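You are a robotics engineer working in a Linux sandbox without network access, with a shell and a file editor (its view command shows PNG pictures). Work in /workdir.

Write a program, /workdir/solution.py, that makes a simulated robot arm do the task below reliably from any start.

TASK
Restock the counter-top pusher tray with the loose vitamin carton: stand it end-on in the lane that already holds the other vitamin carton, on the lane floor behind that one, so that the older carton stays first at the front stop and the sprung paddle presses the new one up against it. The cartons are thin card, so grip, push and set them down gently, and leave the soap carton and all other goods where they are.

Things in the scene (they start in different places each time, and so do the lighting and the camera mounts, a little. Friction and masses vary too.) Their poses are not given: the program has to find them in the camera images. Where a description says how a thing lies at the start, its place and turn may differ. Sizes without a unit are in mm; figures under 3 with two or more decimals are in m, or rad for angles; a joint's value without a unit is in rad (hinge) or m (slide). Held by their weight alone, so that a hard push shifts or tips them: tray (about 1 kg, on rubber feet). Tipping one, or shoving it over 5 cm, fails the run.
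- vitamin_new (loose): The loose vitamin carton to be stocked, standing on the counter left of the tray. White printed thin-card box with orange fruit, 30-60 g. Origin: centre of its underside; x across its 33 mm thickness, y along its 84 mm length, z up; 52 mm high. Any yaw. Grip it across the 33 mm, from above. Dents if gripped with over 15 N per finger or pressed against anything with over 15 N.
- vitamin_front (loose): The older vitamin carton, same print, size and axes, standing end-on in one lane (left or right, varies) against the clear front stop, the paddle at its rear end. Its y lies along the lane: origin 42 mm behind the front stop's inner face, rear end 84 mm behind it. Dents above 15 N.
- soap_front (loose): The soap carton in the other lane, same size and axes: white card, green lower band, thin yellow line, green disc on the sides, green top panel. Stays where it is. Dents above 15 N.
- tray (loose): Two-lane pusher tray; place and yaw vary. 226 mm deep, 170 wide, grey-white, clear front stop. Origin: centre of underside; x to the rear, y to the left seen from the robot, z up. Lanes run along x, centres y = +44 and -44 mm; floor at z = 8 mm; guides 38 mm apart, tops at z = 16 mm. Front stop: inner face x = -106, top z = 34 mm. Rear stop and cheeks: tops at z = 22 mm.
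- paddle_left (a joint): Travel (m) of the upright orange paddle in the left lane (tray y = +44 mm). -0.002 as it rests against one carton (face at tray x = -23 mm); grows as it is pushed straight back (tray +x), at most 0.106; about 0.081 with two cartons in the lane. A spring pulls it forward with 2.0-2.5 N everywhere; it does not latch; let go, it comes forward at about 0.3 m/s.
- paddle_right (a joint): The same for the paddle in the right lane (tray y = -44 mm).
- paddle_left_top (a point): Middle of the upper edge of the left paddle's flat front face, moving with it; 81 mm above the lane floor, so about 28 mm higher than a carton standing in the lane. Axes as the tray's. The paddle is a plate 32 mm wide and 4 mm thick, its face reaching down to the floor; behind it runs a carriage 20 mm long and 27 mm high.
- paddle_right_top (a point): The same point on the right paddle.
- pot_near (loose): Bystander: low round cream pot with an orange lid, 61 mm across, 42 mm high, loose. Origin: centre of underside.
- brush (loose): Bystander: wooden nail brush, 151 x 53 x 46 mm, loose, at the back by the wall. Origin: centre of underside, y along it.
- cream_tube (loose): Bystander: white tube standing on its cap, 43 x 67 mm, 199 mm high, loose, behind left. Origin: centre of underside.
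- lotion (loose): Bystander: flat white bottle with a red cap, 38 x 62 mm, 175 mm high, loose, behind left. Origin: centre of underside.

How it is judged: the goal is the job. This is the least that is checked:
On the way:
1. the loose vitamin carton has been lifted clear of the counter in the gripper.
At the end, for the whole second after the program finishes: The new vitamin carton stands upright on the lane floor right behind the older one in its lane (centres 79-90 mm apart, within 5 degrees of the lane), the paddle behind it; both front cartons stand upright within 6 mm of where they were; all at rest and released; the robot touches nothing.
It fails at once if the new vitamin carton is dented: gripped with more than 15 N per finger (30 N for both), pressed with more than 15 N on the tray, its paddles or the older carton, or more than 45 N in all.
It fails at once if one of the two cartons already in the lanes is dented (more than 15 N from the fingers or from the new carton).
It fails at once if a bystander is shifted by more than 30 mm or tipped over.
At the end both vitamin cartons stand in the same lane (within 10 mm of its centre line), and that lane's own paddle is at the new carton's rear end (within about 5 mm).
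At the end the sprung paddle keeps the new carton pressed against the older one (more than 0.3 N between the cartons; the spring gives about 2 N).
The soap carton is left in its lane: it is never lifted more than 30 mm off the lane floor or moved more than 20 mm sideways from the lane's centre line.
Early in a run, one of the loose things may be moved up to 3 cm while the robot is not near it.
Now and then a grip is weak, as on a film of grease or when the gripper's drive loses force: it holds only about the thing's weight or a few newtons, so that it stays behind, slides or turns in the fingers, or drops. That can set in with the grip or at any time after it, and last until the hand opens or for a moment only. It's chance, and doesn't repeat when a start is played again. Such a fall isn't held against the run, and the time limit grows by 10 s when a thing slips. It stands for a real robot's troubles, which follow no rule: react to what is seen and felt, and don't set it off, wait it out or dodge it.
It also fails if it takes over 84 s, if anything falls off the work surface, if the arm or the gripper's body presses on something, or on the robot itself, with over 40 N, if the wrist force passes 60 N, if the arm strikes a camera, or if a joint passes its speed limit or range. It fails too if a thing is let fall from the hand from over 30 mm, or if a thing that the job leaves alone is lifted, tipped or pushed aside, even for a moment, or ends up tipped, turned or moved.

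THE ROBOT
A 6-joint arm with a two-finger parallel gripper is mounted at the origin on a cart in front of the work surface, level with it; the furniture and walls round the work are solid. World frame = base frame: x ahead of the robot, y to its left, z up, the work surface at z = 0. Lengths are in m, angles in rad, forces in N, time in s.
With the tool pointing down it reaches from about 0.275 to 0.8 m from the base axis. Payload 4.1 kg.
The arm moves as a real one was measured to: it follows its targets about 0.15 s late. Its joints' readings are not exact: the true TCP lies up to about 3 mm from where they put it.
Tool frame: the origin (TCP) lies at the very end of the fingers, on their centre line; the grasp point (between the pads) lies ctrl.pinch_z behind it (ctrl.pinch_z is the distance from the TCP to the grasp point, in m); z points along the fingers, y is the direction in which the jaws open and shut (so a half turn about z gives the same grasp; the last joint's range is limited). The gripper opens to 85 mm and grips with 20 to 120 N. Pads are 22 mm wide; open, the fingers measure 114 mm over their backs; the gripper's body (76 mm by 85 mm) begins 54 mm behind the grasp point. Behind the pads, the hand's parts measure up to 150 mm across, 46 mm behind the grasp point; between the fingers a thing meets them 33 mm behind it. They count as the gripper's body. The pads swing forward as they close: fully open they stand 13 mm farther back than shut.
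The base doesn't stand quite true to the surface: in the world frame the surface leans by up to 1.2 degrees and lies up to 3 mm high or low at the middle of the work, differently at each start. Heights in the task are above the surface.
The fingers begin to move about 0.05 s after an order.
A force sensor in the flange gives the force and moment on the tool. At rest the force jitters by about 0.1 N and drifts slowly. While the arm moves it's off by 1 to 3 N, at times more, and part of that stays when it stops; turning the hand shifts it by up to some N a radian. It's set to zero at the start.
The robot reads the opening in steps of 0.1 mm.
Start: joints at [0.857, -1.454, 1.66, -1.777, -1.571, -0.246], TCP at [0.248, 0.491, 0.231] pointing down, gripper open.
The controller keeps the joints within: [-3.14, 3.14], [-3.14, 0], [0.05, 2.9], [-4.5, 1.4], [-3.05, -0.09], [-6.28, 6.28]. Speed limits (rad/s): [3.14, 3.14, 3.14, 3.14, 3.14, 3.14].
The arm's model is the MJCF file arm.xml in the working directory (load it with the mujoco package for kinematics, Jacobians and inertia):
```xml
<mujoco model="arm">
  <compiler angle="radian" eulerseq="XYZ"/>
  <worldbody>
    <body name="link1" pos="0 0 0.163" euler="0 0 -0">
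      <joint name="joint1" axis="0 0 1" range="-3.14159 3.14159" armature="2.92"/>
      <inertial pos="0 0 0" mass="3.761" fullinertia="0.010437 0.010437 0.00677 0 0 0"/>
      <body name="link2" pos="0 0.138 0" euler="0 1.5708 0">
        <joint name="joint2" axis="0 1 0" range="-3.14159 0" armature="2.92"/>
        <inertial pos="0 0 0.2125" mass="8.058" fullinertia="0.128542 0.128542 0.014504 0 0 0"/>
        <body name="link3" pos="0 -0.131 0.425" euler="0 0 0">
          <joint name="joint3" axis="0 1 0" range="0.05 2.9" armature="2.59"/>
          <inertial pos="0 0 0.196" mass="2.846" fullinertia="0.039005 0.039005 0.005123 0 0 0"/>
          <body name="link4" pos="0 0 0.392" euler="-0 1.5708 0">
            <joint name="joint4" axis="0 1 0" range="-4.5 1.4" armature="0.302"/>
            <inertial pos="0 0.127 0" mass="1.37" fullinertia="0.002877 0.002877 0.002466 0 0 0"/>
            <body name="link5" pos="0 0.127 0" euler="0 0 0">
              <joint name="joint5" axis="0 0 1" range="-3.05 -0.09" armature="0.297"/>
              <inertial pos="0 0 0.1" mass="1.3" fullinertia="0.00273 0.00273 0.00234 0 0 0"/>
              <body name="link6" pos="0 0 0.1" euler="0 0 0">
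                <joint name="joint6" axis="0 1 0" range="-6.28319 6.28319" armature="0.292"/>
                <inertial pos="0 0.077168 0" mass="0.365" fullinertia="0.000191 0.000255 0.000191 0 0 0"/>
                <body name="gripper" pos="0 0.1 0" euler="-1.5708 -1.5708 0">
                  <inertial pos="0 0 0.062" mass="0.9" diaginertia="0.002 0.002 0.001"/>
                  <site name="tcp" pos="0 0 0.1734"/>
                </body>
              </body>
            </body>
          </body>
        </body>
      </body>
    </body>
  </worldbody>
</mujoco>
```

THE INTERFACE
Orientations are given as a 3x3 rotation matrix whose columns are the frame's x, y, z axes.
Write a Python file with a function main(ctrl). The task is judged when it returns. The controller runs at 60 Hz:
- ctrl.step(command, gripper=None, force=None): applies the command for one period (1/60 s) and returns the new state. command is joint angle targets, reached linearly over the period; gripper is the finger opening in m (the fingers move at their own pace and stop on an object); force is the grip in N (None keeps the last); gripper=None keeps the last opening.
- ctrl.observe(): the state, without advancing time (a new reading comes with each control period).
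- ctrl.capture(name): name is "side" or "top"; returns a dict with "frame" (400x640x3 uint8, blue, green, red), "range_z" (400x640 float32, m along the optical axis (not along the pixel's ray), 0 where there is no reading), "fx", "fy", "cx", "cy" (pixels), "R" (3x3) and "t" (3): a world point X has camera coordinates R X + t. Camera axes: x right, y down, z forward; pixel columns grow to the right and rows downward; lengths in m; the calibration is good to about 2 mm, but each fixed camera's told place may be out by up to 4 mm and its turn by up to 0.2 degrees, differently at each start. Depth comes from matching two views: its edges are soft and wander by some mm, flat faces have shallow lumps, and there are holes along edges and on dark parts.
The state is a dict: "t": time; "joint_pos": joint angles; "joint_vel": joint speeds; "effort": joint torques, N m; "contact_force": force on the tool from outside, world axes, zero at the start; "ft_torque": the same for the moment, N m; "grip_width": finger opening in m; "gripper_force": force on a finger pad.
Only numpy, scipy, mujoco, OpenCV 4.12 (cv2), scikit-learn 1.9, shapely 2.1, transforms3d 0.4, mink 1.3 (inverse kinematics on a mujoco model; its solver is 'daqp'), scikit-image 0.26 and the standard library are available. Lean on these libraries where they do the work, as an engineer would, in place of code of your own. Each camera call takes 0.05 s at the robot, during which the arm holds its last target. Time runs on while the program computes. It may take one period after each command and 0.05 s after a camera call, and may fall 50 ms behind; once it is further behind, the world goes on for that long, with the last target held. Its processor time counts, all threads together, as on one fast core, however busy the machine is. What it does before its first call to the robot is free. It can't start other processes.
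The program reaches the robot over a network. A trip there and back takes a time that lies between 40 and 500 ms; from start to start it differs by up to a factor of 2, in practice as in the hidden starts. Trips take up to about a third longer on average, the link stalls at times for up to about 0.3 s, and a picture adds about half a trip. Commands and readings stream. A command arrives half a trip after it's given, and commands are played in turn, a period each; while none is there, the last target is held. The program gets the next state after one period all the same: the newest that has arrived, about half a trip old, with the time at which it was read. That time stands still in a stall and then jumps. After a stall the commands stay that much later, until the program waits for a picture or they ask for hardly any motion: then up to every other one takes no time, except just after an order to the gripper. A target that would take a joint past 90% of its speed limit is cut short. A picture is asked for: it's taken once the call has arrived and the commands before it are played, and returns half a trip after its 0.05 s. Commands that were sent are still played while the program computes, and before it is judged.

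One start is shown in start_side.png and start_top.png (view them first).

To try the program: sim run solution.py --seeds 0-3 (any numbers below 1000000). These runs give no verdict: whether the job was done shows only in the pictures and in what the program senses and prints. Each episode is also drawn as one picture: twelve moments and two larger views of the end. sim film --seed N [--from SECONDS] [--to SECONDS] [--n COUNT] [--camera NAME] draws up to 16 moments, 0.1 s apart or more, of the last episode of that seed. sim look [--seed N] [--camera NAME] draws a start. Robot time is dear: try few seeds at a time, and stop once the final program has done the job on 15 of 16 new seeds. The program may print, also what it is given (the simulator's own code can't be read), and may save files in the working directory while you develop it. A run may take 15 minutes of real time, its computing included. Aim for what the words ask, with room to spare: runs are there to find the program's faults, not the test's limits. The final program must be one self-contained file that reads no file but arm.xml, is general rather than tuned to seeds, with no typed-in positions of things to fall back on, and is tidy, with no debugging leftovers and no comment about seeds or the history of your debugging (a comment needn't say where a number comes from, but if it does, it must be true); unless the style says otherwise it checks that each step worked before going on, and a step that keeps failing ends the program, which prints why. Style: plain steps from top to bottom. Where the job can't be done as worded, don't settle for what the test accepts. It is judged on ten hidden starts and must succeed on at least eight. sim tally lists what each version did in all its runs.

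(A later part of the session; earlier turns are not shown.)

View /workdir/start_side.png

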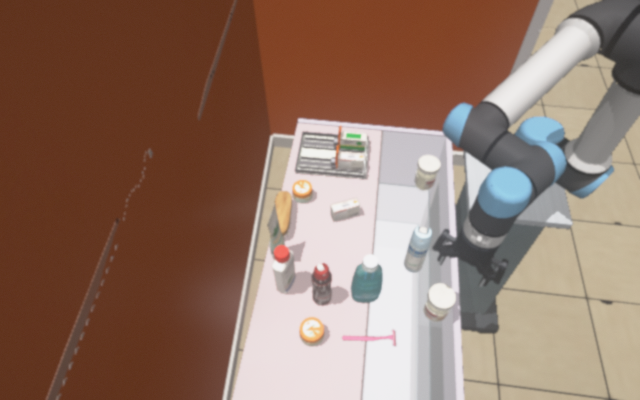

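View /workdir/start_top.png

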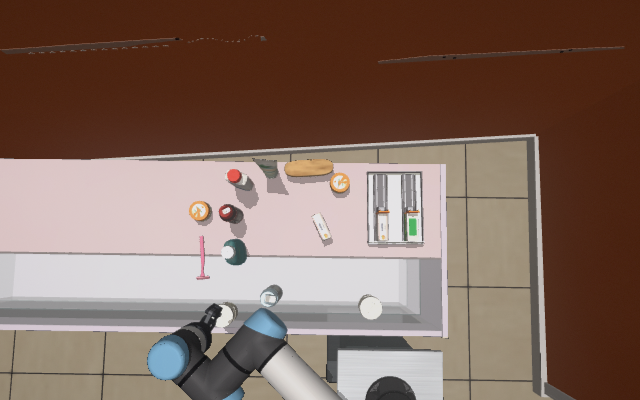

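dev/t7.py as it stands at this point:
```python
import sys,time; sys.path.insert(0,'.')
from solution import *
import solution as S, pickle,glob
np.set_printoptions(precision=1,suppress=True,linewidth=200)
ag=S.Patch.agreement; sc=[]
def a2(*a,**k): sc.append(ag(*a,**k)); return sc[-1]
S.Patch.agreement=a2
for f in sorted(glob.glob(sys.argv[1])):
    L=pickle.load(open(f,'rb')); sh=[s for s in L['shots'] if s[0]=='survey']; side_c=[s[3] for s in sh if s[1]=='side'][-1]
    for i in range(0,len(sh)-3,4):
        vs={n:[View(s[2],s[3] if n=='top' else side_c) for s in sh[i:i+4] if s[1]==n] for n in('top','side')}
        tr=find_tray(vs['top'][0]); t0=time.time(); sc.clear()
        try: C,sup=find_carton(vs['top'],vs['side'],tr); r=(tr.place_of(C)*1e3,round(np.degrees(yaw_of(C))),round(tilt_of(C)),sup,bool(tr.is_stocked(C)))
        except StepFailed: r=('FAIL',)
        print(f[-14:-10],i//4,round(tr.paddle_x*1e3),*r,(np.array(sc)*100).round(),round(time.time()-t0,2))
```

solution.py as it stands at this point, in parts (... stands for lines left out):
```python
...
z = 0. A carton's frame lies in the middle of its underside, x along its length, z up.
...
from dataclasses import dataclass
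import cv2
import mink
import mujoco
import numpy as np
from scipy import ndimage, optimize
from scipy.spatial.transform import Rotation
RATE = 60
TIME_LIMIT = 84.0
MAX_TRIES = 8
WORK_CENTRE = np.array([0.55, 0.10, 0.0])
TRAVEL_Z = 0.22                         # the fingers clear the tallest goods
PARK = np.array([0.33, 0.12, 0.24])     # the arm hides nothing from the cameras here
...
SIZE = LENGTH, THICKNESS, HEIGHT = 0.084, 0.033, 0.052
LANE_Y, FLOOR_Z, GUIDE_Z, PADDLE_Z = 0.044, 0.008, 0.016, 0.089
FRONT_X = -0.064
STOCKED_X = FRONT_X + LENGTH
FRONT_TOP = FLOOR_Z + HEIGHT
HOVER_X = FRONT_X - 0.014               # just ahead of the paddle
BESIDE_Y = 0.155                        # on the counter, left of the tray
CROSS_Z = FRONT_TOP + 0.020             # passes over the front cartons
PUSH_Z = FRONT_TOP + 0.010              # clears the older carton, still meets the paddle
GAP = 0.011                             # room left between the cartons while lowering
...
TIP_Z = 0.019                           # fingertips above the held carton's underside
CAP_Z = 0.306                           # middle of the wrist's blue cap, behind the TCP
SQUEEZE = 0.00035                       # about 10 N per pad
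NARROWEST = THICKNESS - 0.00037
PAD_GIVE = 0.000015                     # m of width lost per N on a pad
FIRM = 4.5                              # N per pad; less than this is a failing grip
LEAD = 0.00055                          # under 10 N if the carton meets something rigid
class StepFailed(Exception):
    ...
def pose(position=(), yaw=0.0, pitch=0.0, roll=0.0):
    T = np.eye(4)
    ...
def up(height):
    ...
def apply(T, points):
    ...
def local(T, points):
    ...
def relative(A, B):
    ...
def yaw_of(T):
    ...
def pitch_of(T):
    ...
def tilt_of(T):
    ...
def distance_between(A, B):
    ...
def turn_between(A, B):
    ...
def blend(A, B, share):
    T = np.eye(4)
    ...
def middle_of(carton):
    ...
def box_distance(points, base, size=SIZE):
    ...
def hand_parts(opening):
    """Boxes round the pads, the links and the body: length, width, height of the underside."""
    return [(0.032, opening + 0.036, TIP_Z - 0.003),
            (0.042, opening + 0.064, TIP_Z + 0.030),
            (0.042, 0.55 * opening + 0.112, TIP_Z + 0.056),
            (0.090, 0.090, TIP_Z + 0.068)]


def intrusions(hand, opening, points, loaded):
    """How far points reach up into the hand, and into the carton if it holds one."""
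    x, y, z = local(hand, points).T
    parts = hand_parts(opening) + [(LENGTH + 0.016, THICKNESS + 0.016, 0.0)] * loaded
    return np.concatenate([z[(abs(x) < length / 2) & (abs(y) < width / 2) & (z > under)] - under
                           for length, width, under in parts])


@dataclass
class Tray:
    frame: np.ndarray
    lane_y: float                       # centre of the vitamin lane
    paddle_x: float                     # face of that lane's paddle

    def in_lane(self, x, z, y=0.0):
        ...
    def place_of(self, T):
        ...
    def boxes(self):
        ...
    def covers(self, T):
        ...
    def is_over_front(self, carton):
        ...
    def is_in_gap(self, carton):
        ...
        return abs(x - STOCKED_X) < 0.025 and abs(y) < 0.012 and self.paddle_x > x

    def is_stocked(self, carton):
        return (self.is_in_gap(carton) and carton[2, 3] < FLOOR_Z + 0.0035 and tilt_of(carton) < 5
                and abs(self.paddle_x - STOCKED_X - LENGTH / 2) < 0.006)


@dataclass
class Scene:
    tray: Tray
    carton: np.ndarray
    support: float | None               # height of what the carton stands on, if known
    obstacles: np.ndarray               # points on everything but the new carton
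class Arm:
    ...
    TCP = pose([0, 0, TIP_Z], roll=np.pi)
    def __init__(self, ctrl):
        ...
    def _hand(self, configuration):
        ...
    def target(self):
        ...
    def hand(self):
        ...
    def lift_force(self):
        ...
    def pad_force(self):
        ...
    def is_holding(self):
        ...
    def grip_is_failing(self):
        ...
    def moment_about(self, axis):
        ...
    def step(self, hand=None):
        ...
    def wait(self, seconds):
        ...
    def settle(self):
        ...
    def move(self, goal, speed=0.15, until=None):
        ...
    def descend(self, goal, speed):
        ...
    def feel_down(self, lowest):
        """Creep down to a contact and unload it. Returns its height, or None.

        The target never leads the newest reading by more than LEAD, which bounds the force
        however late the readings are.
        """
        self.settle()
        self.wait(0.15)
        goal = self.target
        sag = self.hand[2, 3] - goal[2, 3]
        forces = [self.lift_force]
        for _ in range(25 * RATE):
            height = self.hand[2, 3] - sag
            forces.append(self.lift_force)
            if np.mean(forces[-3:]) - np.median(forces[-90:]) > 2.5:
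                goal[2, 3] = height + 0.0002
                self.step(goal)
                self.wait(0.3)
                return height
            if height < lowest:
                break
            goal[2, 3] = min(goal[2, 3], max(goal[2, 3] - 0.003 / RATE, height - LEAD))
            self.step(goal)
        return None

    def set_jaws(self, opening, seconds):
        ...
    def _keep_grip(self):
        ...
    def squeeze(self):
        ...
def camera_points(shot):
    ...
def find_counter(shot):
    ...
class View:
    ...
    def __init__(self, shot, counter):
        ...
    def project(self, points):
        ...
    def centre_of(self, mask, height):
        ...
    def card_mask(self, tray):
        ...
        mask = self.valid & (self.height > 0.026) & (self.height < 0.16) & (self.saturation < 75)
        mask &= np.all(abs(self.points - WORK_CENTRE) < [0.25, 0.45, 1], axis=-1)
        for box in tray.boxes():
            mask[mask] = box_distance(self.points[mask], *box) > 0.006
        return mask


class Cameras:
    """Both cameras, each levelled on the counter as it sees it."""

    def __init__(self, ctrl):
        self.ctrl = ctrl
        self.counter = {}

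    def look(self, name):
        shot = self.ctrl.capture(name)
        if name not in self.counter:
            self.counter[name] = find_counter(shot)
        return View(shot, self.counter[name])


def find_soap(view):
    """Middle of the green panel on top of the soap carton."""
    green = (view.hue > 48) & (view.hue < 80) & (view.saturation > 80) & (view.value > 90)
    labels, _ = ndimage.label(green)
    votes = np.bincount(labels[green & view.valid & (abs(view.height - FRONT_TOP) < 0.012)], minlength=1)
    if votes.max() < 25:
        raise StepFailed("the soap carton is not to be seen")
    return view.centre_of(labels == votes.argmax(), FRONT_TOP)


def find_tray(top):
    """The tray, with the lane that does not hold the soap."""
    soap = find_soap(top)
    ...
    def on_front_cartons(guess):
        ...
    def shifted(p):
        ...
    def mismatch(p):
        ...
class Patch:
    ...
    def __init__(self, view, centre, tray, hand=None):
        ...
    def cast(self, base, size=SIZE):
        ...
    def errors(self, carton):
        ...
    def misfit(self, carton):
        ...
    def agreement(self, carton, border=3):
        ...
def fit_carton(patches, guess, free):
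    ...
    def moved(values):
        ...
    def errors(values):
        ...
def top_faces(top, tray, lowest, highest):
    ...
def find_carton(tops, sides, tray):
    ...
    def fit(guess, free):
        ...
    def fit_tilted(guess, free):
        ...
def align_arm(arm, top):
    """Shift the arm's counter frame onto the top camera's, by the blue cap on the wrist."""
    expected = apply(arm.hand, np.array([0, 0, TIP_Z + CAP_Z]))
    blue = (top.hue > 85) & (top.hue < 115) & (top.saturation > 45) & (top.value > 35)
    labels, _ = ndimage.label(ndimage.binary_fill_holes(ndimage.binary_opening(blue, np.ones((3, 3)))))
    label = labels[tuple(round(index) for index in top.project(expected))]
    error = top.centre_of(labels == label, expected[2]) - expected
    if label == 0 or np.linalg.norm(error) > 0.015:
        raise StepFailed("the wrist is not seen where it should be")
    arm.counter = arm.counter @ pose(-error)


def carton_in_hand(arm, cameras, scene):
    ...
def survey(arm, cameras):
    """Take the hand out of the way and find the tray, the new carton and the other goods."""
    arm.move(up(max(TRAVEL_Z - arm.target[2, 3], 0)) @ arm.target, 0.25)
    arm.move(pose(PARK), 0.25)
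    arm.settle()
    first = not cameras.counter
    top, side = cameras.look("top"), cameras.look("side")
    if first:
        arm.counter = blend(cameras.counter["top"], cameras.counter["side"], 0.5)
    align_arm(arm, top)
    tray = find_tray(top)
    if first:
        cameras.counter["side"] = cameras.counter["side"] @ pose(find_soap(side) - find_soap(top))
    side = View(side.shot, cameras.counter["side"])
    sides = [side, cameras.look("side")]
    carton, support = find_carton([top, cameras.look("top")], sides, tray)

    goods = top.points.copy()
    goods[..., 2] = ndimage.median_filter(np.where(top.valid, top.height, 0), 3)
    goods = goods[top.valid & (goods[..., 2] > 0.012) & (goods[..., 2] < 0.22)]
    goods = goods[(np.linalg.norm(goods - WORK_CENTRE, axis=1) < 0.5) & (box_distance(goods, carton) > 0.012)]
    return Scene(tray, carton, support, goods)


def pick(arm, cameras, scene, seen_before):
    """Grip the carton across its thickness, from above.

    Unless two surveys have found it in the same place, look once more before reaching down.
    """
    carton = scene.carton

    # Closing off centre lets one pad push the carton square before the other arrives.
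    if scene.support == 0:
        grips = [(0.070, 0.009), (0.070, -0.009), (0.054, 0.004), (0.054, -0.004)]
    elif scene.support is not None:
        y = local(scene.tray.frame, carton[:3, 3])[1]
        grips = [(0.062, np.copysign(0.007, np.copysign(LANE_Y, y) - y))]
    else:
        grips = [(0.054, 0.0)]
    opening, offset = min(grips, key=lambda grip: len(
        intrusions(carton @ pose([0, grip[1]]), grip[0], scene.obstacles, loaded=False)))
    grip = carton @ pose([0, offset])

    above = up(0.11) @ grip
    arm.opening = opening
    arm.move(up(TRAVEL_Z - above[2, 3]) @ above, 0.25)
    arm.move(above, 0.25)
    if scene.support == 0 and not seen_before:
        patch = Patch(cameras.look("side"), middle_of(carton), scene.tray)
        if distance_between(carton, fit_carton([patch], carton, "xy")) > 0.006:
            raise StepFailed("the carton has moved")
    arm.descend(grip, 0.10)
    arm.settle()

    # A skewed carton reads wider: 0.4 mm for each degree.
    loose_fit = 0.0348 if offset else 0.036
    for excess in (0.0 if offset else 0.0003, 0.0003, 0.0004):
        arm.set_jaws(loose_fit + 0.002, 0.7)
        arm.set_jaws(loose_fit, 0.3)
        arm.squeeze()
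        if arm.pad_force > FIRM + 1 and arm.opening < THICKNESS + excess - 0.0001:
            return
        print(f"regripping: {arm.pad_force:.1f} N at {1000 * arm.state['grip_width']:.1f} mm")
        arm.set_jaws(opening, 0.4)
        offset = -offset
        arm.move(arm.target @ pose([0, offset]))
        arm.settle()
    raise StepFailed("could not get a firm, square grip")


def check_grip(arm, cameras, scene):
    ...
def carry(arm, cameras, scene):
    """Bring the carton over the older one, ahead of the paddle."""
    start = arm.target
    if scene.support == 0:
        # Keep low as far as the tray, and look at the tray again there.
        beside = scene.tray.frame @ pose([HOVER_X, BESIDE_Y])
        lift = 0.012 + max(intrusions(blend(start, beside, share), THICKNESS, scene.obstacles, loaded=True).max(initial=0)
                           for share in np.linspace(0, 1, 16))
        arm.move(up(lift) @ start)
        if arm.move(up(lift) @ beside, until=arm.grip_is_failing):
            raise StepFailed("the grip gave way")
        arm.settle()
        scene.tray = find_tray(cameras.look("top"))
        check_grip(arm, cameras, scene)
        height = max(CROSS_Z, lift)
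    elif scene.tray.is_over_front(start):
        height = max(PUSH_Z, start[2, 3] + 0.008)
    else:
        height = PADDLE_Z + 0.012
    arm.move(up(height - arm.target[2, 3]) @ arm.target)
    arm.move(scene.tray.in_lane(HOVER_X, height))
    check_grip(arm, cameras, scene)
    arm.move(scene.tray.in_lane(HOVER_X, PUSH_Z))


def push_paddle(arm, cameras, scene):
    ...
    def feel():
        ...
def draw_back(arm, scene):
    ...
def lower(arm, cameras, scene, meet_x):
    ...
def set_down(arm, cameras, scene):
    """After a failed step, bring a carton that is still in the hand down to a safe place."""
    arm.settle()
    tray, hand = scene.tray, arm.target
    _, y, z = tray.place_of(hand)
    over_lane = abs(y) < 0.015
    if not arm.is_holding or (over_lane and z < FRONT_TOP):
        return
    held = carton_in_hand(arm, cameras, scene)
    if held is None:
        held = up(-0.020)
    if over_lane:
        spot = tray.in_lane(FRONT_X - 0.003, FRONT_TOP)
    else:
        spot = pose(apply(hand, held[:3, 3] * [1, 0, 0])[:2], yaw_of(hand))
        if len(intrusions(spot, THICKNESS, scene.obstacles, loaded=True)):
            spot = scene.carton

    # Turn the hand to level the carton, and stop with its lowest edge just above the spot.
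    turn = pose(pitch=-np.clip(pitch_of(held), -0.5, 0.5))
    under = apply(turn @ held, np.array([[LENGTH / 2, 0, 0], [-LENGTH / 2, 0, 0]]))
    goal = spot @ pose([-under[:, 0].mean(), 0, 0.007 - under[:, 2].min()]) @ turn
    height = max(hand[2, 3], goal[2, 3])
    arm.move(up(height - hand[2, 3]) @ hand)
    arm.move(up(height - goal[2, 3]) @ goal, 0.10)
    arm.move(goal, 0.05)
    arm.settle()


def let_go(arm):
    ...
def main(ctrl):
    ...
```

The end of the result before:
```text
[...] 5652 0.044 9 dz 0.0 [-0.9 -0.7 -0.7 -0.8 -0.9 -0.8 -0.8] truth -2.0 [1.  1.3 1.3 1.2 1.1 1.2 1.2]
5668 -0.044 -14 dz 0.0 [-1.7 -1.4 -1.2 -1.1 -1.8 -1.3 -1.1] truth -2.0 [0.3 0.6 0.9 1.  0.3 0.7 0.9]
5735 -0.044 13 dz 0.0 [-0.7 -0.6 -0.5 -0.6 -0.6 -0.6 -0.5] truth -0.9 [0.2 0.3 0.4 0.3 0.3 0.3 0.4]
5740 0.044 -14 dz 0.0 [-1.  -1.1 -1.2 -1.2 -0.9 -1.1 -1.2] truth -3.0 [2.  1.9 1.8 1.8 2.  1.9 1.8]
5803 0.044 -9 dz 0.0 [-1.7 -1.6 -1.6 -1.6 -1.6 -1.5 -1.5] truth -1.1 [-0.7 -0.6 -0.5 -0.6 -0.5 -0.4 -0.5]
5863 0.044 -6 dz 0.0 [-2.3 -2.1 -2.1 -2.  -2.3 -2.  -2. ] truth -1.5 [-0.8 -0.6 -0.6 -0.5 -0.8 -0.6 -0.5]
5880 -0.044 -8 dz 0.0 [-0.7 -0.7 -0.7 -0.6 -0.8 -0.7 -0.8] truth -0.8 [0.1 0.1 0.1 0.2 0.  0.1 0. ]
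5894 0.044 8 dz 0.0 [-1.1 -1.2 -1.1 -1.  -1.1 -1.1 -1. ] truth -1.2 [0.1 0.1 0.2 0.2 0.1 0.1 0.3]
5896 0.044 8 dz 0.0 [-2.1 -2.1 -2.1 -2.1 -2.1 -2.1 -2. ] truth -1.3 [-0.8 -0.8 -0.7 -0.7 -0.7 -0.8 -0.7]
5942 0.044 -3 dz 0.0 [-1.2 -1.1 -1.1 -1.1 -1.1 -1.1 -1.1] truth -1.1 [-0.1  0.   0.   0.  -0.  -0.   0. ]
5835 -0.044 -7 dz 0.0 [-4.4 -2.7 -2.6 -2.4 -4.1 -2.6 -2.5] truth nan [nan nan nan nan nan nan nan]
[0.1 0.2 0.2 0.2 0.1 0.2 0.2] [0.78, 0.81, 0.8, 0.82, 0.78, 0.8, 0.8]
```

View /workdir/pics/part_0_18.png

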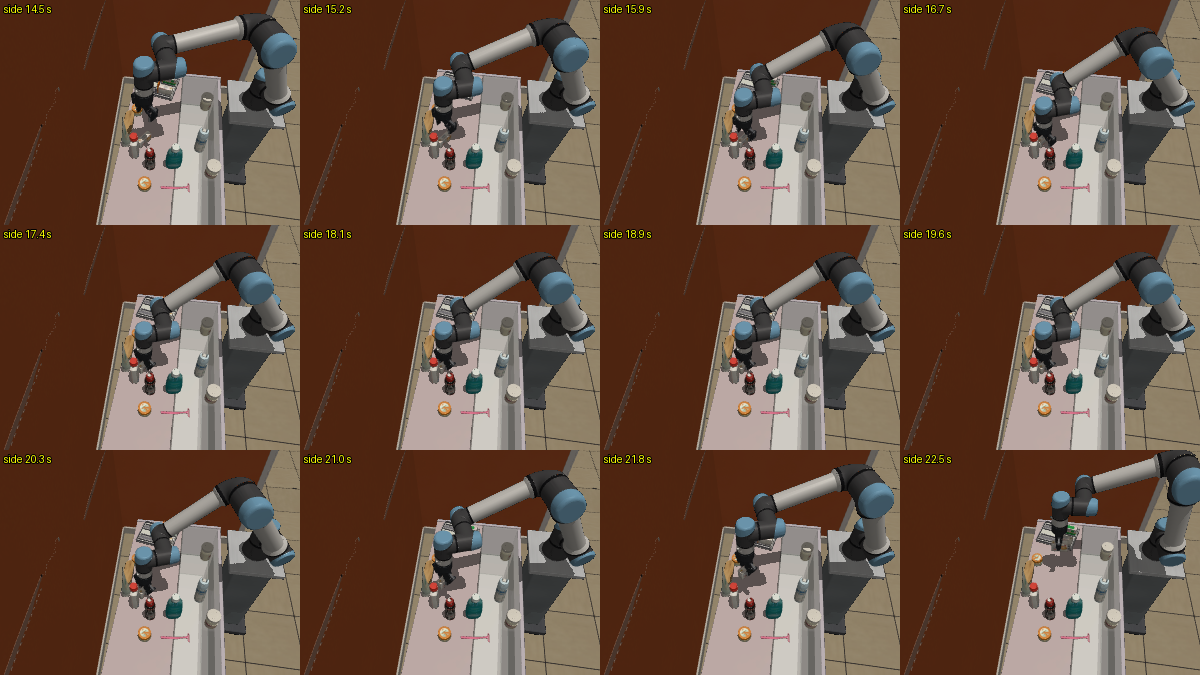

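```bash
cd /workdir; python - <<'E'
s=open('solution.py').read()
def rep(a,b):
    global s
    assert s.count(a)==1,a
    s=s.replace(a,b)
def between(a,b,new):
    global s
    i=s.index(a); j=s.index(b,i); s=s[:i]+new+s[j:]
rep("(top.saturation > 45) & (top.value > 35)","(top.saturation > 30) & (top.value > 30)")
rep("(view.saturation > 80) & (view.value > 90)","(view.saturation > 60) & (view.value > 75)")
rep("            if height < lowest:\n","            if height < lowest or (self.grip_is_failing() and not self.is_holding):\n")
rep("        self.wait(0.15)\n","        self.wait(0.25)\n")
between("def intrusions(","@dataclass",'''def intrusion(hand, opening, points, loaded):
    """How far each point reaches up into the hand, or into the carton if it holds one."""
    x, y, z = local(hand, points).T
    parts = hand_parts(opening) + [(LENGTH + 0.016, THICKNESS + 0.016, 0.0)] * loaded
    return np.max([np.where((abs(x) < length / 2) & (abs(y) < width / 2), z - under, 0)
                   for length, width, under in parts], axis=0).clip(0)


def lift_needed(path, points):
    """How far a level path must be raised to carry the carton over the points ahead of it."""
    ahead = points[intrusion(path[0], THICKNESS, points, loaded=True) == 0]
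    return max(intrusion(blend(A, B, share), THICKNESS, ahead, loaded=True).max(initial=0)
               for A, B in zip(path, path[1:]) for share in np.linspace(0, 1, 12))


''')
rep('''key=lambda grip: len(
        intrusions(''','''key=lambda grip: np.count_nonzero(
        intrusion(''')
rep("if len(intrusions(spot, THICKNESS, scene.obstacles, loaded=True)):","if intrusion(spot, THICKNESS, scene.obstacles, loaded=True).any():")
between("        # Keep low as far as the tray","        arm.settle()\n        scene.tray = find_tray",'''        # Keep low as far as the tray. Near tall goods, move clear of them before turning.
        beside = scene.tray.frame @ pose([HOVER_X, BESIDE_Y])
        path = [start, beside]
        if intrusion(start, THICKNESS, scene.obstacles, loaded=True).max() > 0.03 or lift_needed(path, scene.obstacles) > 0.03:
            path.insert(1, pose(blend(start, beside, 0.4)[:3, 3], yaw_of(start)))
        lift = lift_needed(path, scene.obstacles) + 0.014
        for waypoint in path:
            if arm.move(up(lift) @ waypoint, until=arm.grip_is_failing):
                raise StepFailed("the grip gave way")
''')
between("class Cameras:","def find_soap(",'''class Cameras:
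    """Both cameras, each levelled on the counter as it sees it."""

    def __init__(self, ctrl):
        self.ctrl = ctrl
        self.counter = {}
        self.matched = False

    def look(self, name):
        shot = self.ctrl.capture(name)
        if name not in self.counter:
            self.counter[name] = find_counter(shot)
        return View(shot, self.counter[name])

    def match(self, top, side):
        """Shift the side camera's counter frame so that both put the soap in the same place."""
        self.counter["side"] = self.counter["side"] @ pose(find_soap(side) - find_soap(top))
        self.matched = True


''')
between("    first = not cameras.counter","    goods = top.points.copy()",'''    earlier_top, *sides, top = [cameras.look(name) for name in ("top", "side", "side", "top")]
    if np.linalg.norm(find_soap(top) - find_soap(earlier_top)) > 0.002:
        raise StepFailed("the tray moved between the pictures")
    if not cameras.matched:
        arm.counter = blend(cameras.counter["top"], cameras.counter["side"], 0.5)
        cameras.match(top, sides[0])
        sides = [View(side.shot, cameras.counter["side"]) for side in sides]
    align_arm(arm, top)
    tray = find_tray(top)
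    carton, support = find_carton([top, earlier_top], sides, tray)

''')
open('solution.py','w').write(s)
E
cat solution.py; awk 'length>110' solution.py; python dev/t7.py 'data/r[34]/run*' | cut -c1-110 | head -50
```

```text
"""Restock the pusher tray with the loose vitamin carton.

The carton is taken from above and held over the older one. Its rear end pushes the paddle
back, it is lowered into the gap by feel, brought up to the older carton and let go.

Poses are 4x4 matrices in the counter frame: the world frame, levelled so that the counter is
z = 0. A carton's frame lies in the middle of its underside, x along its length, z up.
"""
from dataclasses import dataclass

import cv2
import mink
import mujoco
import numpy as np
from scipy import ndimage, optimize
from scipy.spatial.transform import Rotation

RATE = 60
TIME_LIMIT = 84.0
MAX_TRIES = 8
WORK_CENTRE = np.array([0.55, 0.10, 0.0])
TRAVEL_Z = 0.22                         # the fingers clear the tallest goods
PARK = np.array([0.33, 0.12, 0.24])     # the arm hides nothing from the cameras here

# Cartons and tray; x values are those of a carton's centre in the tray frame.
SIZE = LENGTH, THICKNESS, HEIGHT = 0.084, 0.033, 0.052
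LANE_Y, FLOOR_Z, GUIDE_Z, PADDLE_Z = 0.044, 0.008, 0.016, 0.089
FRONT_X = -0.064
STOCKED_X = FRONT_X + LENGTH
FRONT_TOP = FLOOR_Z + HEIGHT
HOVER_X = FRONT_X - 0.014               # just ahead of the paddle
BESIDE_Y = 0.155                        # on the counter, left of the tray
CROSS_Z = FRONT_TOP + 0.020             # passes over the front cartons
PUSH_Z = FRONT_TOP + 0.010              # clears the older carton, still meets the paddle
GAP = 0.011                             # room left between the cartons while lowering

# Hand
TIP_Z = 0.019                           # fingertips above the held carton's underside
CAP_Z = 0.306                           # middle of the wrist's blue cap, behind the TCP
SQUEEZE = 0.00035                       # about 10 N per pad
NARROWEST = THICKNESS - 0.00037
PAD_GIVE = 0.000015                     # m of width lost per N on a pad
FIRM = 4.5                              # N per pad; less than this is a failing grip
LEAD = 0.00055                          # under 10 N if the carton meets something rigid


class StepFailed(Exception):
    """A step did not work; the job goes on from a fresh look."""


# ---------------------------------------------------------------------------- geometry

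def pose(position=(), yaw=0.0, pitch=0.0, roll=0.0):
    T = np.eye(4)
    T[:3, :3] = Rotation.from_euler("ZYX", [yaw, pitch, roll]).as_matrix()
    T[:len(position), 3] = position
    return T


def up(height):
    return pose([0, 0, height])


def apply(T, points):
    return points @ T[:3, :3].T + T[:3, 3]


def local(T, points):
    return (points - T[:3, 3]) @ T[:3, :3]


def relative(A, B):
    return np.linalg.inv(A) @ B


def yaw_of(T):
    return np.arctan2(T[1, 0], T[0, 0])


def pitch_of(T):
    return -np.arcsin(T[2, 0])


def tilt_of(T):
    return np.degrees(np.arccos(np.clip(T[2, 2], -1, 1)))


def distance_between(A, B):
    return np.linalg.norm(B[:3, 3] - A[:3, 3])


def turn_between(A, B):
    return Rotation.from_matrix(B[:3, :3] @ A[:3, :3].T).as_rotvec()


def blend(A, B, share):
    T = np.eye(4)
    T[:3, :3] = Rotation.from_rotvec(share * turn_between(A, B)).as_matrix() @ A[:3, :3]
    T[:3, 3] = A[:3, 3] + share * (B[:3, 3] - A[:3, 3])
    return T


def middle_of(carton):
    return apply(carton, np.array([0, 0, HEIGHT / 2]))


def box_distance(points, base, size=SIZE):
    """Distance of points from a box that stands on `base`."""
    beyond = abs(local(base @ up(size[2] / 2), points)) - np.array(size) / 2
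    return np.linalg.norm(np.maximum(beyond, 0), axis=-1)


def hand_parts(opening):
    """Boxes round the pads, the links and the body: length, width, height of the underside."""
    return [(0.032, opening + 0.036, TIP_Z - 0.003),
            (0.042, opening + 0.064, TIP_Z + 0.030),
            (0.042, 0.55 * opening + 0.112, TIP_Z + 0.056),
            (0.090, 0.090, TIP_Z + 0.068)]


def intrusion(hand, opening, points, loaded):
    """How far each point reaches up into the hand, or into the carton if it holds one."""
    x, y, z = local(hand, points).T
    parts = hand_parts(opening) + [(LENGTH + 0.016, THICKNESS + 0.016, 0.0)] * loaded
    return np.max([np.where((abs(x) < length / 2) & (abs(y) < width / 2), z - under, 0)
                   for length, width, under in parts], axis=0).clip(0)


def lift_needed(path, points):
    """How far a level path must be raised to carry the carton over the points ahead of it."""
    ahead = points[intrusion(path[0], THICKNESS, points, loaded=True) == 0]
    return max(intrusion(blend(A, B, share), THICKNESS, ahead, loaded=True).max(initial=0)
               for A, B in zip(path, path[1:]) for share in np.linspace(0, 1, 12))


@dataclass
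class Tray:
    frame: np.ndarray
    lane_y: float                       # centre of the vitamin lane
    paddle_x: float                     # face of that lane's paddle

    def in_lane(self, x, z, y=0.0):
        return self.frame @ pose([x, self.lane_y + y, z])

    def place_of(self, T):
        """x along the tray, y from the lane's centre line, height."""
        return local(self.in_lane(0, 0), T[:3, 3])

    def boxes(self):
        """Floor, front cartons, paddles and carriages, each as (pose of underside, size)."""
        boxes = [(self.frame, (0.226, 0.170, FLOOR_Z + 0.002))]
        for y, face in ((self.lane_y, self.paddle_x), (-self.lane_y, FRONT_X + LENGTH / 2)):
            boxes += [(self.frame @ pose([FRONT_X, y, FLOOR_Z]), SIZE),
                      (self.frame @ pose([face + 0.002, y]), (0.004, 0.032, PADDLE_Z)),
                      (self.frame @ pose([face + 0.014, y]), (0.020, 0.028, FLOOR_Z + 0.027))]
        return boxes

    def covers(self, T):
        return bool(np.all(abs(local(self.frame, T[:3, 3])[:2]) < [0.113, 0.085]))

    def is_over_front(self, carton):
        x, y, z = self.place_of(carton)
        return x < STOCKED_X - 0.008 and abs(y) < 0.015 and z > FRONT_TOP - 0.008

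    def is_in_gap(self, carton):
        x, y, _ = self.place_of(carton)
        return abs(x - STOCKED_X) < 0.025 and abs(y) < 0.012 and self.paddle_x > x

    def is_stocked(self, carton):
        return (self.is_in_gap(carton) and carton[2, 3] < FLOOR_Z + 0.0035 and tilt_of(carton) < 5
                and abs(self.paddle_x - STOCKED_X - LENGTH / 2) < 0.006)


@dataclass
class Scene:
    tray: Tray
    carton: np.ndarray
    support: float | None               # height of what the carton stands on, if known
    obstacles: np.ndarray               # points on everything but the new carton


# ---------------------------------------------------------------------------- the arm

class Arm:
    """Moves the hand frame: the frame that a properly held carton has."""

    TCP = pose([0, 0, TIP_Z], roll=np.pi)

    def __init__(self, ctrl):
        self.ctrl = ctrl
        model = mujoco.MjModel.from_xml_path("arm.xml")
        self.ordered, self.sensed = mink.Configuration(model), mink.Configuration(model)
        self.task = mink.FrameTask("tcp", "site", position_cost=1.0, orientation_cost=1.0)
        self.counter = np.eye(4)
        self.state = ctrl.observe()
        self.opening, self.gripping, self.weak_steps = 0.085, False, 0
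        self.ordered.update(self.state["joint_pos"])

    def _hand(self, configuration):
        tcp = configuration.get_transform_frame_to_world("tcp", "site").as_matrix()
        return relative(self.counter, tcp) @ np.linalg.inv(self.TCP)

    @property
    def target(self):
        return self._hand(self.ordered)

    @property
    def hand(self):
        self.sensed.update(self.state["joint_pos"])
        return self._hand(self.sensed)

    @property
    def lift_force(self):
        return self.state["contact_force"][2]

    @property
    def pad_force(self):
        return self.state["gripper_force"]

    @property
    def is_holding(self):
        return self.gripping and self.state["grip_width"] > self.opening + 0.00012

    def grip_is_failing(self):
        """The pad force is low, and has been for longer than it takes to close up on a carton."""
        return self.weak_steps > 0.5 * RATE

    def moment_about(self, axis):
        """Sideways forces at the fingers show more cleanly in the moment than in the force."""
        return self.state["ft_torque"] @ axis

    def step(self, hand=None):
        if hand is not None:
            self.task.set_target(mink.SE3.from_matrix(self.counter @ hand @ self.TCP))
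            for _ in range(2):
                change = mink.solve_ik(self.ordered, [self.task], 1.0, "daqp", damping=1e-8)
                self.ordered.integrate_inplace(change, 1.0)
        if self.gripping:
            self._keep_grip()
        self.state = self.ctrl.step(self.ordered.q, self.opening, 20.0)
        self.weak_steps = self.weak_steps + 1 if self.pad_force < FIRM else 0

    def wait(self, seconds):
        for _ in range(round(seconds * RATE)):
            self.step()

    def settle(self):
        """Wait until the readings show the arm at its target."""
        for _ in range(2 * RATE):
            self.step()
            if np.abs(self.state["joint_pos"] - self.ordered.q).max() < 0.001:
                return

    def move(self, goal, speed=0.15, until=None):
        """Move smoothly in a straight line. True if `until` cut the move short."""
        start = self.target
        distance = distance_between(start, goal)
        turn = np.linalg.norm(turn_between(start, goal))
        seconds = max(distance / speed, 2.2 * np.sqrt(distance), turn / 1.0, 0.2)
        for u in np.linspace(0, 1, round(seconds * RATE) + 1)[1:]:
            if until and until():
                return True
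            self.step(blend(start, goal, u ** 3 * (10 - 15 * u + 6 * u * u)))
        return False

    def descend(self, goal, speed):
        """Move down through what should be free space; back off if it is not."""
        start, rest = self.target, self.lift_force
        if self.move(goal, speed, until=lambda: self.lift_force - rest > 6.0):
            self.move(blend(self.hand, start, 0.3))
            raise StepFailed("met something on the way down")

    def feel_down(self, lowest):
        """Creep down to a contact and unload it. Returns its height, or None.

        The target never leads the newest reading by more than LEAD, which bounds the force
        however late the readings are.
        """
        self.settle()
        self.wait(0.25)
        goal = self.target
        sag = self.hand[2, 3] - goal[2, 3]
        forces = [self.lift_force]
        for _ in range(25 * RATE):
            height = self.hand[2, 3] - sag
            forces.append(self.lift_force)
            if np.mean(forces[-3:]) - np.median(forces[-90:]) > 2.5:
                goal[2, 3] = height + 0.0002
                self.step(goal)
                self.wait(0.3)
                return height
            if height < lowest or (self.grip_is_failing() and not self.is_holding):
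                break
            goal[2, 3] = min(goal[2, 3], max(goal[2, 3] - 0.003 / RATE, height - LEAD))
            self.step(goal)
        return None

    def set_jaws(self, opening, seconds):
        self.gripping = False
        for self.opening in np.linspace(self.opening, opening, round(seconds * RATE) + 1)[1:]:
            self.step()

    def _keep_grip(self):
        """The lowest force setting would dent the carton, so the force is set by position: the
        order stays within SQUEEZE of the width at which the pads would just touch."""
        if self.pad_force < 7.5:
            touching = self.state["grip_width"] + PAD_GIVE * self.pad_force
            order = max(self.opening - 0.003 / RATE, touching - SQUEEZE, NARROWEST)
            self.opening = min(self.opening, order)

    def squeeze(self):
        """Close the last millimetres, and keep up the grip from here on."""
        self.gripping = True
        steady = 0
        for _ in range(8 * RATE):
            self.step()
            steady += self.pad_force >= 6.0 or self.opening <= NARROWEST
            if steady > 0.6 * RATE:
                return


# ---------------------------------------------------------------------------- seeing

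def camera_points(shot):
    row, column = np.indices(shot["range_z"].shape)
    rays = [(column - shot["cx"]) / shot["fx"], (row - shot["cy"]) / shot["fy"], np.ones(row.shape)]
    return np.stack(rays, axis=-1) * shot["range_z"][..., None]


def find_counter(shot):
    """The counter frame in the world frame, as one camera sees it."""
    points = ((camera_points(shot) - shot["t"]) @ shot["R"])[shot["range_z"] > 0] - WORK_CENTRE
    points = points[np.all(abs(points - [-0.08, 0.1, 0]) < [0.24, 0.35, 0.025], axis=1)]
    design = np.c_[points[:, :2], np.ones(len(points))]
    flat = np.ones(len(points), bool)
    for tolerance in (0.012, 0.008, 0.006, 0.005, 0.005, 0.005):
        plane = np.linalg.lstsq(design[flat], points[flat, 2], rcond=None)[0]
        flat = abs(points[:, 2] - design @ plane) < tolerance
    return pose(WORK_CENTRE + [0, 0, plane[2]], 0, -plane[0], plane[1]) @ pose(-WORK_CENTRE)


class View:
    """One picture, with a point in the counter frame for each pixel."""

    def __init__(self, shot, counter):
        self.shot = shot
        to_camera = pose(shot["t"])
        to_camera[:3, :3] = shot["R"]
        self.camera = np.linalg.inv(to_camera @ counter)
        self.points = apply(self.camera, camera_points(shot))
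        self.height = self.points[..., 2]
        self.valid = shot["range_z"] > 0
        self.hue, self.saturation, self.value = cv2.split(cv2.cvtColor(shot["frame"], cv2.COLOR_BGR2HSV))

    def project(self, points):
        x, y, z = np.moveaxis(local(self.camera, points), -1, 0)
        return y / z * self.shot["fy"] + self.shot["cy"], x / z * self.shot["fx"] + self.shot["cx"]

    def centre_of(self, mask, height):
        """The point at the given height that is seen in the middle of the mask."""
        row, column = ndimage.center_of_mass(mask)
        shot, eye = self.shot, self.camera[:3, 3]
        ray = self.camera[:3, :3] @ [(column - shot["cx"]) / shot["fx"], (row - shot["cy"]) / shot["fy"], 1]
        return eye + ray * (height - eye[2]) / ray[2]

    def card_mask(self, tray):
        """Raised, pale pixels that belong neither to the tray nor to the front cartons."""
        mask = self.valid & (self.height > 0.026) & (self.height < 0.16) & (self.saturation < 75)
        mask &= np.all(abs(self.points - WORK_CENTRE) < [0.25, 0.45, 1], axis=-1)
        for box in tray.boxes():
            mask[mask] = box_distance(self.points[mask], *box) > 0.006
        return mask


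class Cameras:
    """Both cameras, each levelled on the counter as it sees it."""

    def __init__(self, ctrl):
        self.ctrl = ctrl
        self.counter = {}
        self.matched = False

    def look(self, name):
        shot = self.ctrl.capture(name)
< truncated lines 385-543 >
...P")
        if tilt_of(carton) < 9:         # within the noise of level
            score, carton = fit(pose(carton[:3, 3], yaw_of(carton)), free)
        return score, carton

    if tray.paddle_x > STOCKED_X:       # held back by something: the carton is in the gap
        guesses = [tray.in_lane(tray.paddle_x - LENGTH / 2, z + HEIGHT / 2) @ pose(pitch=pitch) @ up(-HEIGHT / 2)
                   for z in np.arange(FLOOR_Z, FRONT_TOP, 0.008) for pitch in np.arange(-3, 4) * 0.2]
        score, carton = fit_tilted(min(guesses, key=Patch(tops[0], middle_of(guesses[0]), tray).misfit), "yz")
        if score > 0.55:
            return pose(-tray.place_of(carton)[1] * tray.frame[:3, 1]) @ carton, None

    for support, needed in ((0.0, 0.6), (FRONT_TOP, 0.55)):
        faces = top_faces(tops[0], tray, support + HEIGHT - 0.014, support + HEIGHT + 0.012)
        fits = [fit(pose([*face[:2, 3], support], yaw_of(face)), "xyY")
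                for face in faces if tray.covers(face) == (support > 0)]
        score, carton = max(fits, key=lambda item: item[0], default=(0, None))
        if score > needed:
            return carton, support

    fits = [fit_tilted(face @ up(-HEIGHT), "xyzY") for face in top_faces(tops[0], tray, 0.04, 0.16)]
    score, carton = max(fits, key=lambda item: item[0], default=(0, None))
    if score > 0.68 and carton[2, 3] > 0.003 and tilt_of(carton) < 40:
        return carton, None
    raise StepFailed("the new carton is not seen standing anywhere; it may have fallen over")


def align_arm(arm, top):
    """Shift the arm's counter frame onto the top camera's, by the blue cap on the wrist."""
    expected = apply(arm.hand, np.array([0, 0, TIP_Z + CAP_Z]))
    blue = (top.hue > 85) & (top.hue < 115) & (top.saturation > 30) & (top.value > 30)
    labels, _ = ndimage.label(ndimage.binary_fill_holes(ndimage.binary_opening(blue, np.ones((3, 3)))))
    label = labels[tuple(round(index) for index in top.project(expected))]
    error = top.centre_of(labels == label, expected[2]) - expected
    if label == 0 or np.linalg.norm(error) > 0.015:
        raise StepFailed("the wrist is not seen where it should be")
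    arm.counter = arm.counter @ pose(-error)


def carton_in_hand(arm, cameras, scene):
    """Pose of the carton in the hand frame, from the side camera. None if it is not there."""
    hand = arm.hand
    patch = Patch(cameras.look("side"), middle_of(hand), scene.tray, hand)
    starts = [hand @ up(HEIGHT / 2 - drop) @ pose([shift], pitch=pitch) @ up(-HEIGHT / 2)
              for shift in (0, -0.015, -0.030) for drop in (0, 0.012, 0.024) for pitch in np.arange(-4, 5) * 0.25]
    carton = fit_carton([patch], min(starts, key=patch.misfit), "xyzP")
    if patch.agreement(carton, border=0) < 0.4:
        return None
    # Depth is the least sure direction: slide the carton along the line of sight to the jaws.
    held, sight = relative(hand, carton), local(hand, patch.eye)
    return pose(-sight * held[1, 3] / sight[1]) @ held


# ---------------------------------------------------------------------------- the steps

def survey(arm, cameras):
    """Take the hand out of the way and find the tray, the new carton and the other goods."""
    arm.move(up(max(TRAVEL_Z - arm.target[2, 3], 0)) @ arm.target, 0.25)
    arm.move(pose(PARK), 0.25)
    arm.settle()
    earlier_top, *sides, top = [cameras.look(name) for name in ("top", "side", "side", "top")]
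    if np.linalg.norm(find_soap(top) - find_soap(earlier_top)) > 0.002:
        raise StepFailed("the tray moved between the pictures")
    if not cameras.matched:
        arm.counter = blend(cameras.counter["top"], cameras.counter["side"], 0.5)
        cameras.match(top, sides[0])
        sides = [View(side.shot, cameras.counter["side"]) for side in sides]
    align_arm(arm, top)
    tray = find_tray(top)
    carton, support = find_carton([top, earlier_top], sides, tray)

    goods = top.points.copy()
    goods[..., 2] = ndimage.median_filter(np.where(top.valid, top.height, 0), 3)
    goods = goods[top.valid & (goods[..., 2] > 0.012) & (goods[..., 2] < 0.22)]
    goods = goods[(np.linalg.norm(goods - WORK_CENTRE, axis=1) < 0.5) & (box_distance(goods, carton) > 0.012)]
    return Scene(tray, carton, support, goods)


def pick(arm, cameras, scene, seen_before):
    """Grip the carton across its thickness, from above.

    Unless two surveys have found it in the same place, look once more before reaching down.
    """
    carton = scene.carton

    # Closing off centre lets one pad push the carton square before the other arrives.
    if scene.support == 0:
        grips = [(0.070, 0.009), (0.070, -0.009), (0.054, 0.004), (0.054, -0.004)]
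    elif scene.support is not None:
        y = local(scene.tray.frame, carton[:3, 3])[1]
        grips = [(0.062, np.copysign(0.007, np.copysign(LANE_Y, y) - y))]
    else:
        grips = [(0.054, 0.0)]
    opening, offset = min(grips, key=lambda grip: np.count_nonzero(
        intrusion(carton @ pose([0, grip[1]]), grip[0], scene.obstacles, loaded=False)))
    grip = carton @ pose([0, offset])

    above = up(0.11) @ grip
    arm.opening = opening
    arm.move(up(TRAVEL_Z - above[2, 3]) @ above, 0.25)
    arm.move(above, 0.25)
    if scene.support == 0 and not seen_before:
        patch = Patch(cameras.look("side"), middle_of(carton), scene.tray)
        if distance_between(carton, fit_carton([patch], carton, "xy")) > 0.006:
            raise StepFailed("the carton has moved")
    arm.descend(grip, 0.10)
    arm.settle()

    # A skewed carton reads wider: 0.4 mm for each degree.
    loose_fit = 0.0348 if offset else 0.036
    for excess in (0.0 if offset else 0.0003, 0.0003, 0.0004):
        arm.set_jaws(loose_fit + 0.002, 0.7)
        arm.set_jaws(loose_fit, 0.3)
        arm.squeeze()
        if arm.pad_force > FIRM + 1 and arm.opening < THICKNESS + excess - 0.0001:
            return
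        print(f"regripping: {arm.pad_force:.1f} N at {1000 * arm.state['grip_width']:.1f} mm")
        arm.set_jaws(opening, 0.4)
        offset = -offset
        arm.move(arm.target @ pose([0, offset]))
        arm.settle()
    raise StepFailed("could not get a firm, square grip")


def check_grip(arm, cameras, scene):
    """Confirm by touch and sight that the carton is held as it was gripped."""
    arm.settle()
    while arm.pad_force < FIRM:
        if arm.grip_is_failing():
            raise StepFailed(f"the grip has fallen to {arm.pad_force:.1f} N")
        arm.step()
    for _ in range(2):
        held = carton_in_hand(arm, cameras, scene)
        if held is not None and abs(held[0, 3]) < 0.012 and -0.006 < held[2, 3] < 0.009 and tilt_of(held) < 10:
            return held
    raise StepFailed("the carton has slipped in the fingers")


def carry(arm, cameras, scene):
    """Bring the carton over the older one, ahead of the paddle."""
    start = arm.target
    if scene.support == 0:
        # Keep low as far as the tray. Near tall goods, move clear of them before turning.
        beside = scene.tray.frame @ pose([HOVER_X, BESIDE_Y])
        path = [start, beside]
        if intrusion(start, THICKNESS, scene.obstacles, loaded=True).max() > 0.03 or lift_needed(path, scene.obstacles) > 0.03:
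            path.insert(1, pose(blend(start, beside, 0.4)[:3, 3], yaw_of(start)))
        lift = lift_needed(path, scene.obstacles) + 0.014
        for waypoint in path:
            if arm.move(up(lift) @ waypoint, until=arm.grip_is_failing):
                raise StepFailed("the grip gave way")
        arm.settle()
        scene.tray = find_tray(cameras.look("top"))
        check_grip(arm, cameras, scene)
        height = max(CROSS_Z, lift)
    elif scene.tray.is_over_front(start):
        height = max(PUSH_Z, start[2, 3] + 0.008)
    else:
        height = PADDLE_Z + 0.012
    arm.move(up(height - arm.target[2, 3]) @ arm.target)
    arm.move(scene.tray.in_lane(HOVER_X, height))
    check_grip(arm, cameras, scene)
    arm.move(scene.tray.in_lane(HOVER_X, PUSH_Z))


def push_paddle(arm, cameras, scene):
    """Push the paddle back with the carton. Returns the hand's x at which the cartons meet."""
    arm.settle()
    across = scene.tray.frame[:3, 1]
    rest = arm.moment_about(across)
    free, pressing = [HOVER_X], []

    def feel():
        x = scene.tray.place_of(arm.hand)[0]
        if arm.moment_about(across) - rest > 0.3:
            pressing.append(x)
        else:
            free.append(x)
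            pressing.clear()
        return arm.grip_is_failing()

    if arm.move(scene.tray.in_lane(STOCKED_X, PUSH_Z), 0.05, until=feel):
        raise StepFailed("the grip gave way")
    if not pressing or abs(free[-1] - FRONT_X) > 0.025:
        raise StepFailed("the paddle was not felt where it should be")
    meet_x = np.clip(FRONT_X, free[-1], pressing[0]) + LENGTH
    arm.move(scene.tray.in_lane(meet_x + GAP, PUSH_Z), 0.05)
    scene.tray.paddle_x = meet_x + GAP + LENGTH / 2
    held = check_grip(arm, cameras, scene)
    if meet_x + GAP + held[0, 3] < STOCKED_X + 0.004:
        raise StepFailed("the carton is not clear of the older one")
    return meet_x


def draw_back(arm, scene):
    """Free a carton gripped between the older one and the paddle. Returns where they meet."""
    meet_x, _, height = scene.tray.place_of(arm.target)
    arm.move(up(0.004) @ arm.target)
    arm.move(scene.tray.in_lane(meet_x + GAP, max(height, GUIDE_Z) + 0.008), 0.03)
    arm.settle()
    return meet_x


def lower(arm, cameras, scene, meet_x):
    """Lower the carton between the guides to the floor and bring it up to the older one."""
    tray, x = scene.tray, meet_x + GAP
    align_arm(arm, cameras.look("top"))
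    pushed = arm.moment_about(tray.frame[:3, 1])
    arm.descend(tray.in_lane(x, GUIDE_Z + (0.007 if scene.support is None else 0.003)), 0.05)
    for y in (0, 0.003, -0.003, 0.006, -0.006):
        rest = arm.moment_about(tray.frame[:3, 0])
        if arm.move(tray.in_lane(x, arm.target[2, 3], y), 0.006,
                    until=lambda: abs(arm.moment_about(tray.frame[:3, 0]) - rest) > 0.6):
            raise StepFailed("the carton is caught from the side")
        height = arm.feel_down(FLOOR_Z - 0.005)
        if height is None:
            raise StepFailed("the lane floor was not felt")
        if height < (FLOOR_Z + GUIDE_Z) / 2:
            break
        if arm.grip_is_failing():
            raise StepFailed("the grip gave way")
        print(f"the carton met a guide at {1000 * height:.1f} mm; trying beside it")
        arm.move(up(0.001) @ arm.target)
        arm.settle()
    else:
        raise StepFailed("the carton does not fit between the guides")

    # Once the older carton takes the paddle's push off the hand, the gap is closed.
    arm.move(tray.in_lane(meet_x + 0.0015, arm.target[2, 3], y), 0.008,
             until=lambda: pushed - arm.moment_about(tray.frame[:3, 1]) > 0.5)
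    arm.settle()


def set_down(arm, cameras, scene):
    """After a failed step, bring a carton that is still in the hand down to a safe place."""
    arm.settle()
    tray, hand = scene.tray, arm.target
    _, y, z = tray.place_of(hand)
    over_lane = abs(y) < 0.015
    if not arm.is_holding or (over_lane and z < FRONT_TOP):
        return
    held = carton_in_hand(arm, cameras, scene)
    if held is None:
        held = up(-0.020)
    if over_lane:
        spot = tray.in_lane(FRONT_X - 0.003, FRONT_TOP)
    else:
        spot = pose(apply(hand, held[:3, 3] * [1, 0, 0])[:2], yaw_of(hand))
        if intrusion(spot, THICKNESS, scene.obstacles, loaded=True).any():
            spot = scene.carton

    # Turn the hand to level the carton, and stop with its lowest edge just above the spot.
    turn = pose(pitch=-np.clip(pitch_of(held), -0.5, 0.5))
    under = apply(turn @ held, np.array([[LENGTH / 2, 0, 0], [-LENGTH / 2, 0, 0]]))
    goal = spot @ pose([-under[:, 0].mean(), 0, 0.007 - under[:, 2].min()]) @ turn
    height = max(hand[2, 3], goal[2, 3])
    arm.move(up(height - hand[2, 3]) @ hand)
    arm.move(up(height - goal[2, 3]) @ goal, 0.10)
    arm.move(goal, 0.05)
    arm.settle()


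def let_go(arm):
    """Open gently, and draw the fingers straight off the carton."""
    if arm.gripping:
        arm.set_jaws(arm.opening + 0.0015, 0.6)
        arm.set_jaws(0.052, 0.3)
        arm.wait(0.2)
        arm.move(arm.target @ up(0.05), 0.25)


def main(ctrl):
    arm, cameras = Arm(ctrl), Cameras(ctrl)
    placed, scene, trouble = False, None, None
    for _ in range(MAX_TRIES):
        if placed and arm.state["t"] > TIME_LIMIT - 6:
            print("the carton was felt into its place; there is no time left to look at it")
            return
        try:
            earlier, scene = scene, survey(arm, cameras)
        except StepFailed as why:
            print(trouble := why)
            continue
        if scene.tray.is_stocked(scene.carton):
            print("the new carton is stocked behind the older one")
            return
        if placed:
            print(trouble := "the carton does not look properly seated")
            if arm.state["t"] > TIME_LIMIT - 22:
                break

        try:
            placed = False
            pick(arm, cameras, scene, earlier is not None and distance_between(earlier.carton, scene.carton) < 0.005)
            if scene.tray.is_in_gap(scene.carton):
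                meet_x = draw_back(arm, scene)
            else:
                carry(arm, cameras, scene)
                meet_x = push_paddle(arm, cameras, scene)
            lower(arm, cameras, scene, meet_x)
            placed = True
        except StepFailed as why:
            print(trouble := why)
            set_down(arm, cameras, scene)
        let_go(arm)
    print(f"giving up: {trouble}")
    fit = optimize.least_squares(errors, np.zeros(len(index)), lambda p: optimize.approx_fprime(p, errors, 1.0),
        guesses = [tray.in_lane(tray.paddle_x - LENGTH / 2, z + HEIGHT / 2) @ pose(pitch=pitch) @ up(-HEIGHT / 2)
              for shift in (0, -0.015, -0.030) for drop in (0, 0.012, 0.024) for pitch in np.arange(-4, 5) * 0.25]
        if held is not None and abs(held[0, 3]) < 0.012 and -0.006 < held[2, 3] < 0.009 and tilt_of(held) < 10:
        if intrusion(start, THICKNESS, scene.obstacles, loaded=True).max() > 0.03 or lift_needed(path, scene.obstacles) > 0.03:
            pick(arm, cameras, scene, earlier is not None and distance_between(earlier.carton, scene.carton) < 0.005)
5711 0 -22 [-11.4 273.9   0. ] 6 0 0.0 False [85. 88.] 0.04
5711 1 -22 [  5.3 261.1  -0. ] 6 0 0.0 False [94. 90.] 0.05
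5711 2 60 [17.4 -0.   6.4] 4 0 None True [86. 85. 87. 86.] 0.04
5711 0 -21 [-96.8 175.    0. ] 10 0 0.0 False [87. 89.] 0.04
5711 1 -21 [-77.7 152.1   0. ] 9 0 0.0 False [91. 79.] 0.03
5711 2 -21 [-79.3   1.9  60. ] -6 0 0.06 False [74. 78.] 0.05
5711 3 -21 [-77.5   3.8  60. ] -8 0 0.06 False [72. 67.] 0.06
Traceback (most recent call last):
  File "/workdir/dev/t7.py", line 12, in <module>
    tr=find_tray(vs['top'][0]); t0=time.time(); sc.clear()
  File "/workdir/solution.py", line 441, in find_tray
    raise StepFailed("the tray's lanes are not to be seen")
solution.StepFailed: the tray's lanes are not to be seen
```

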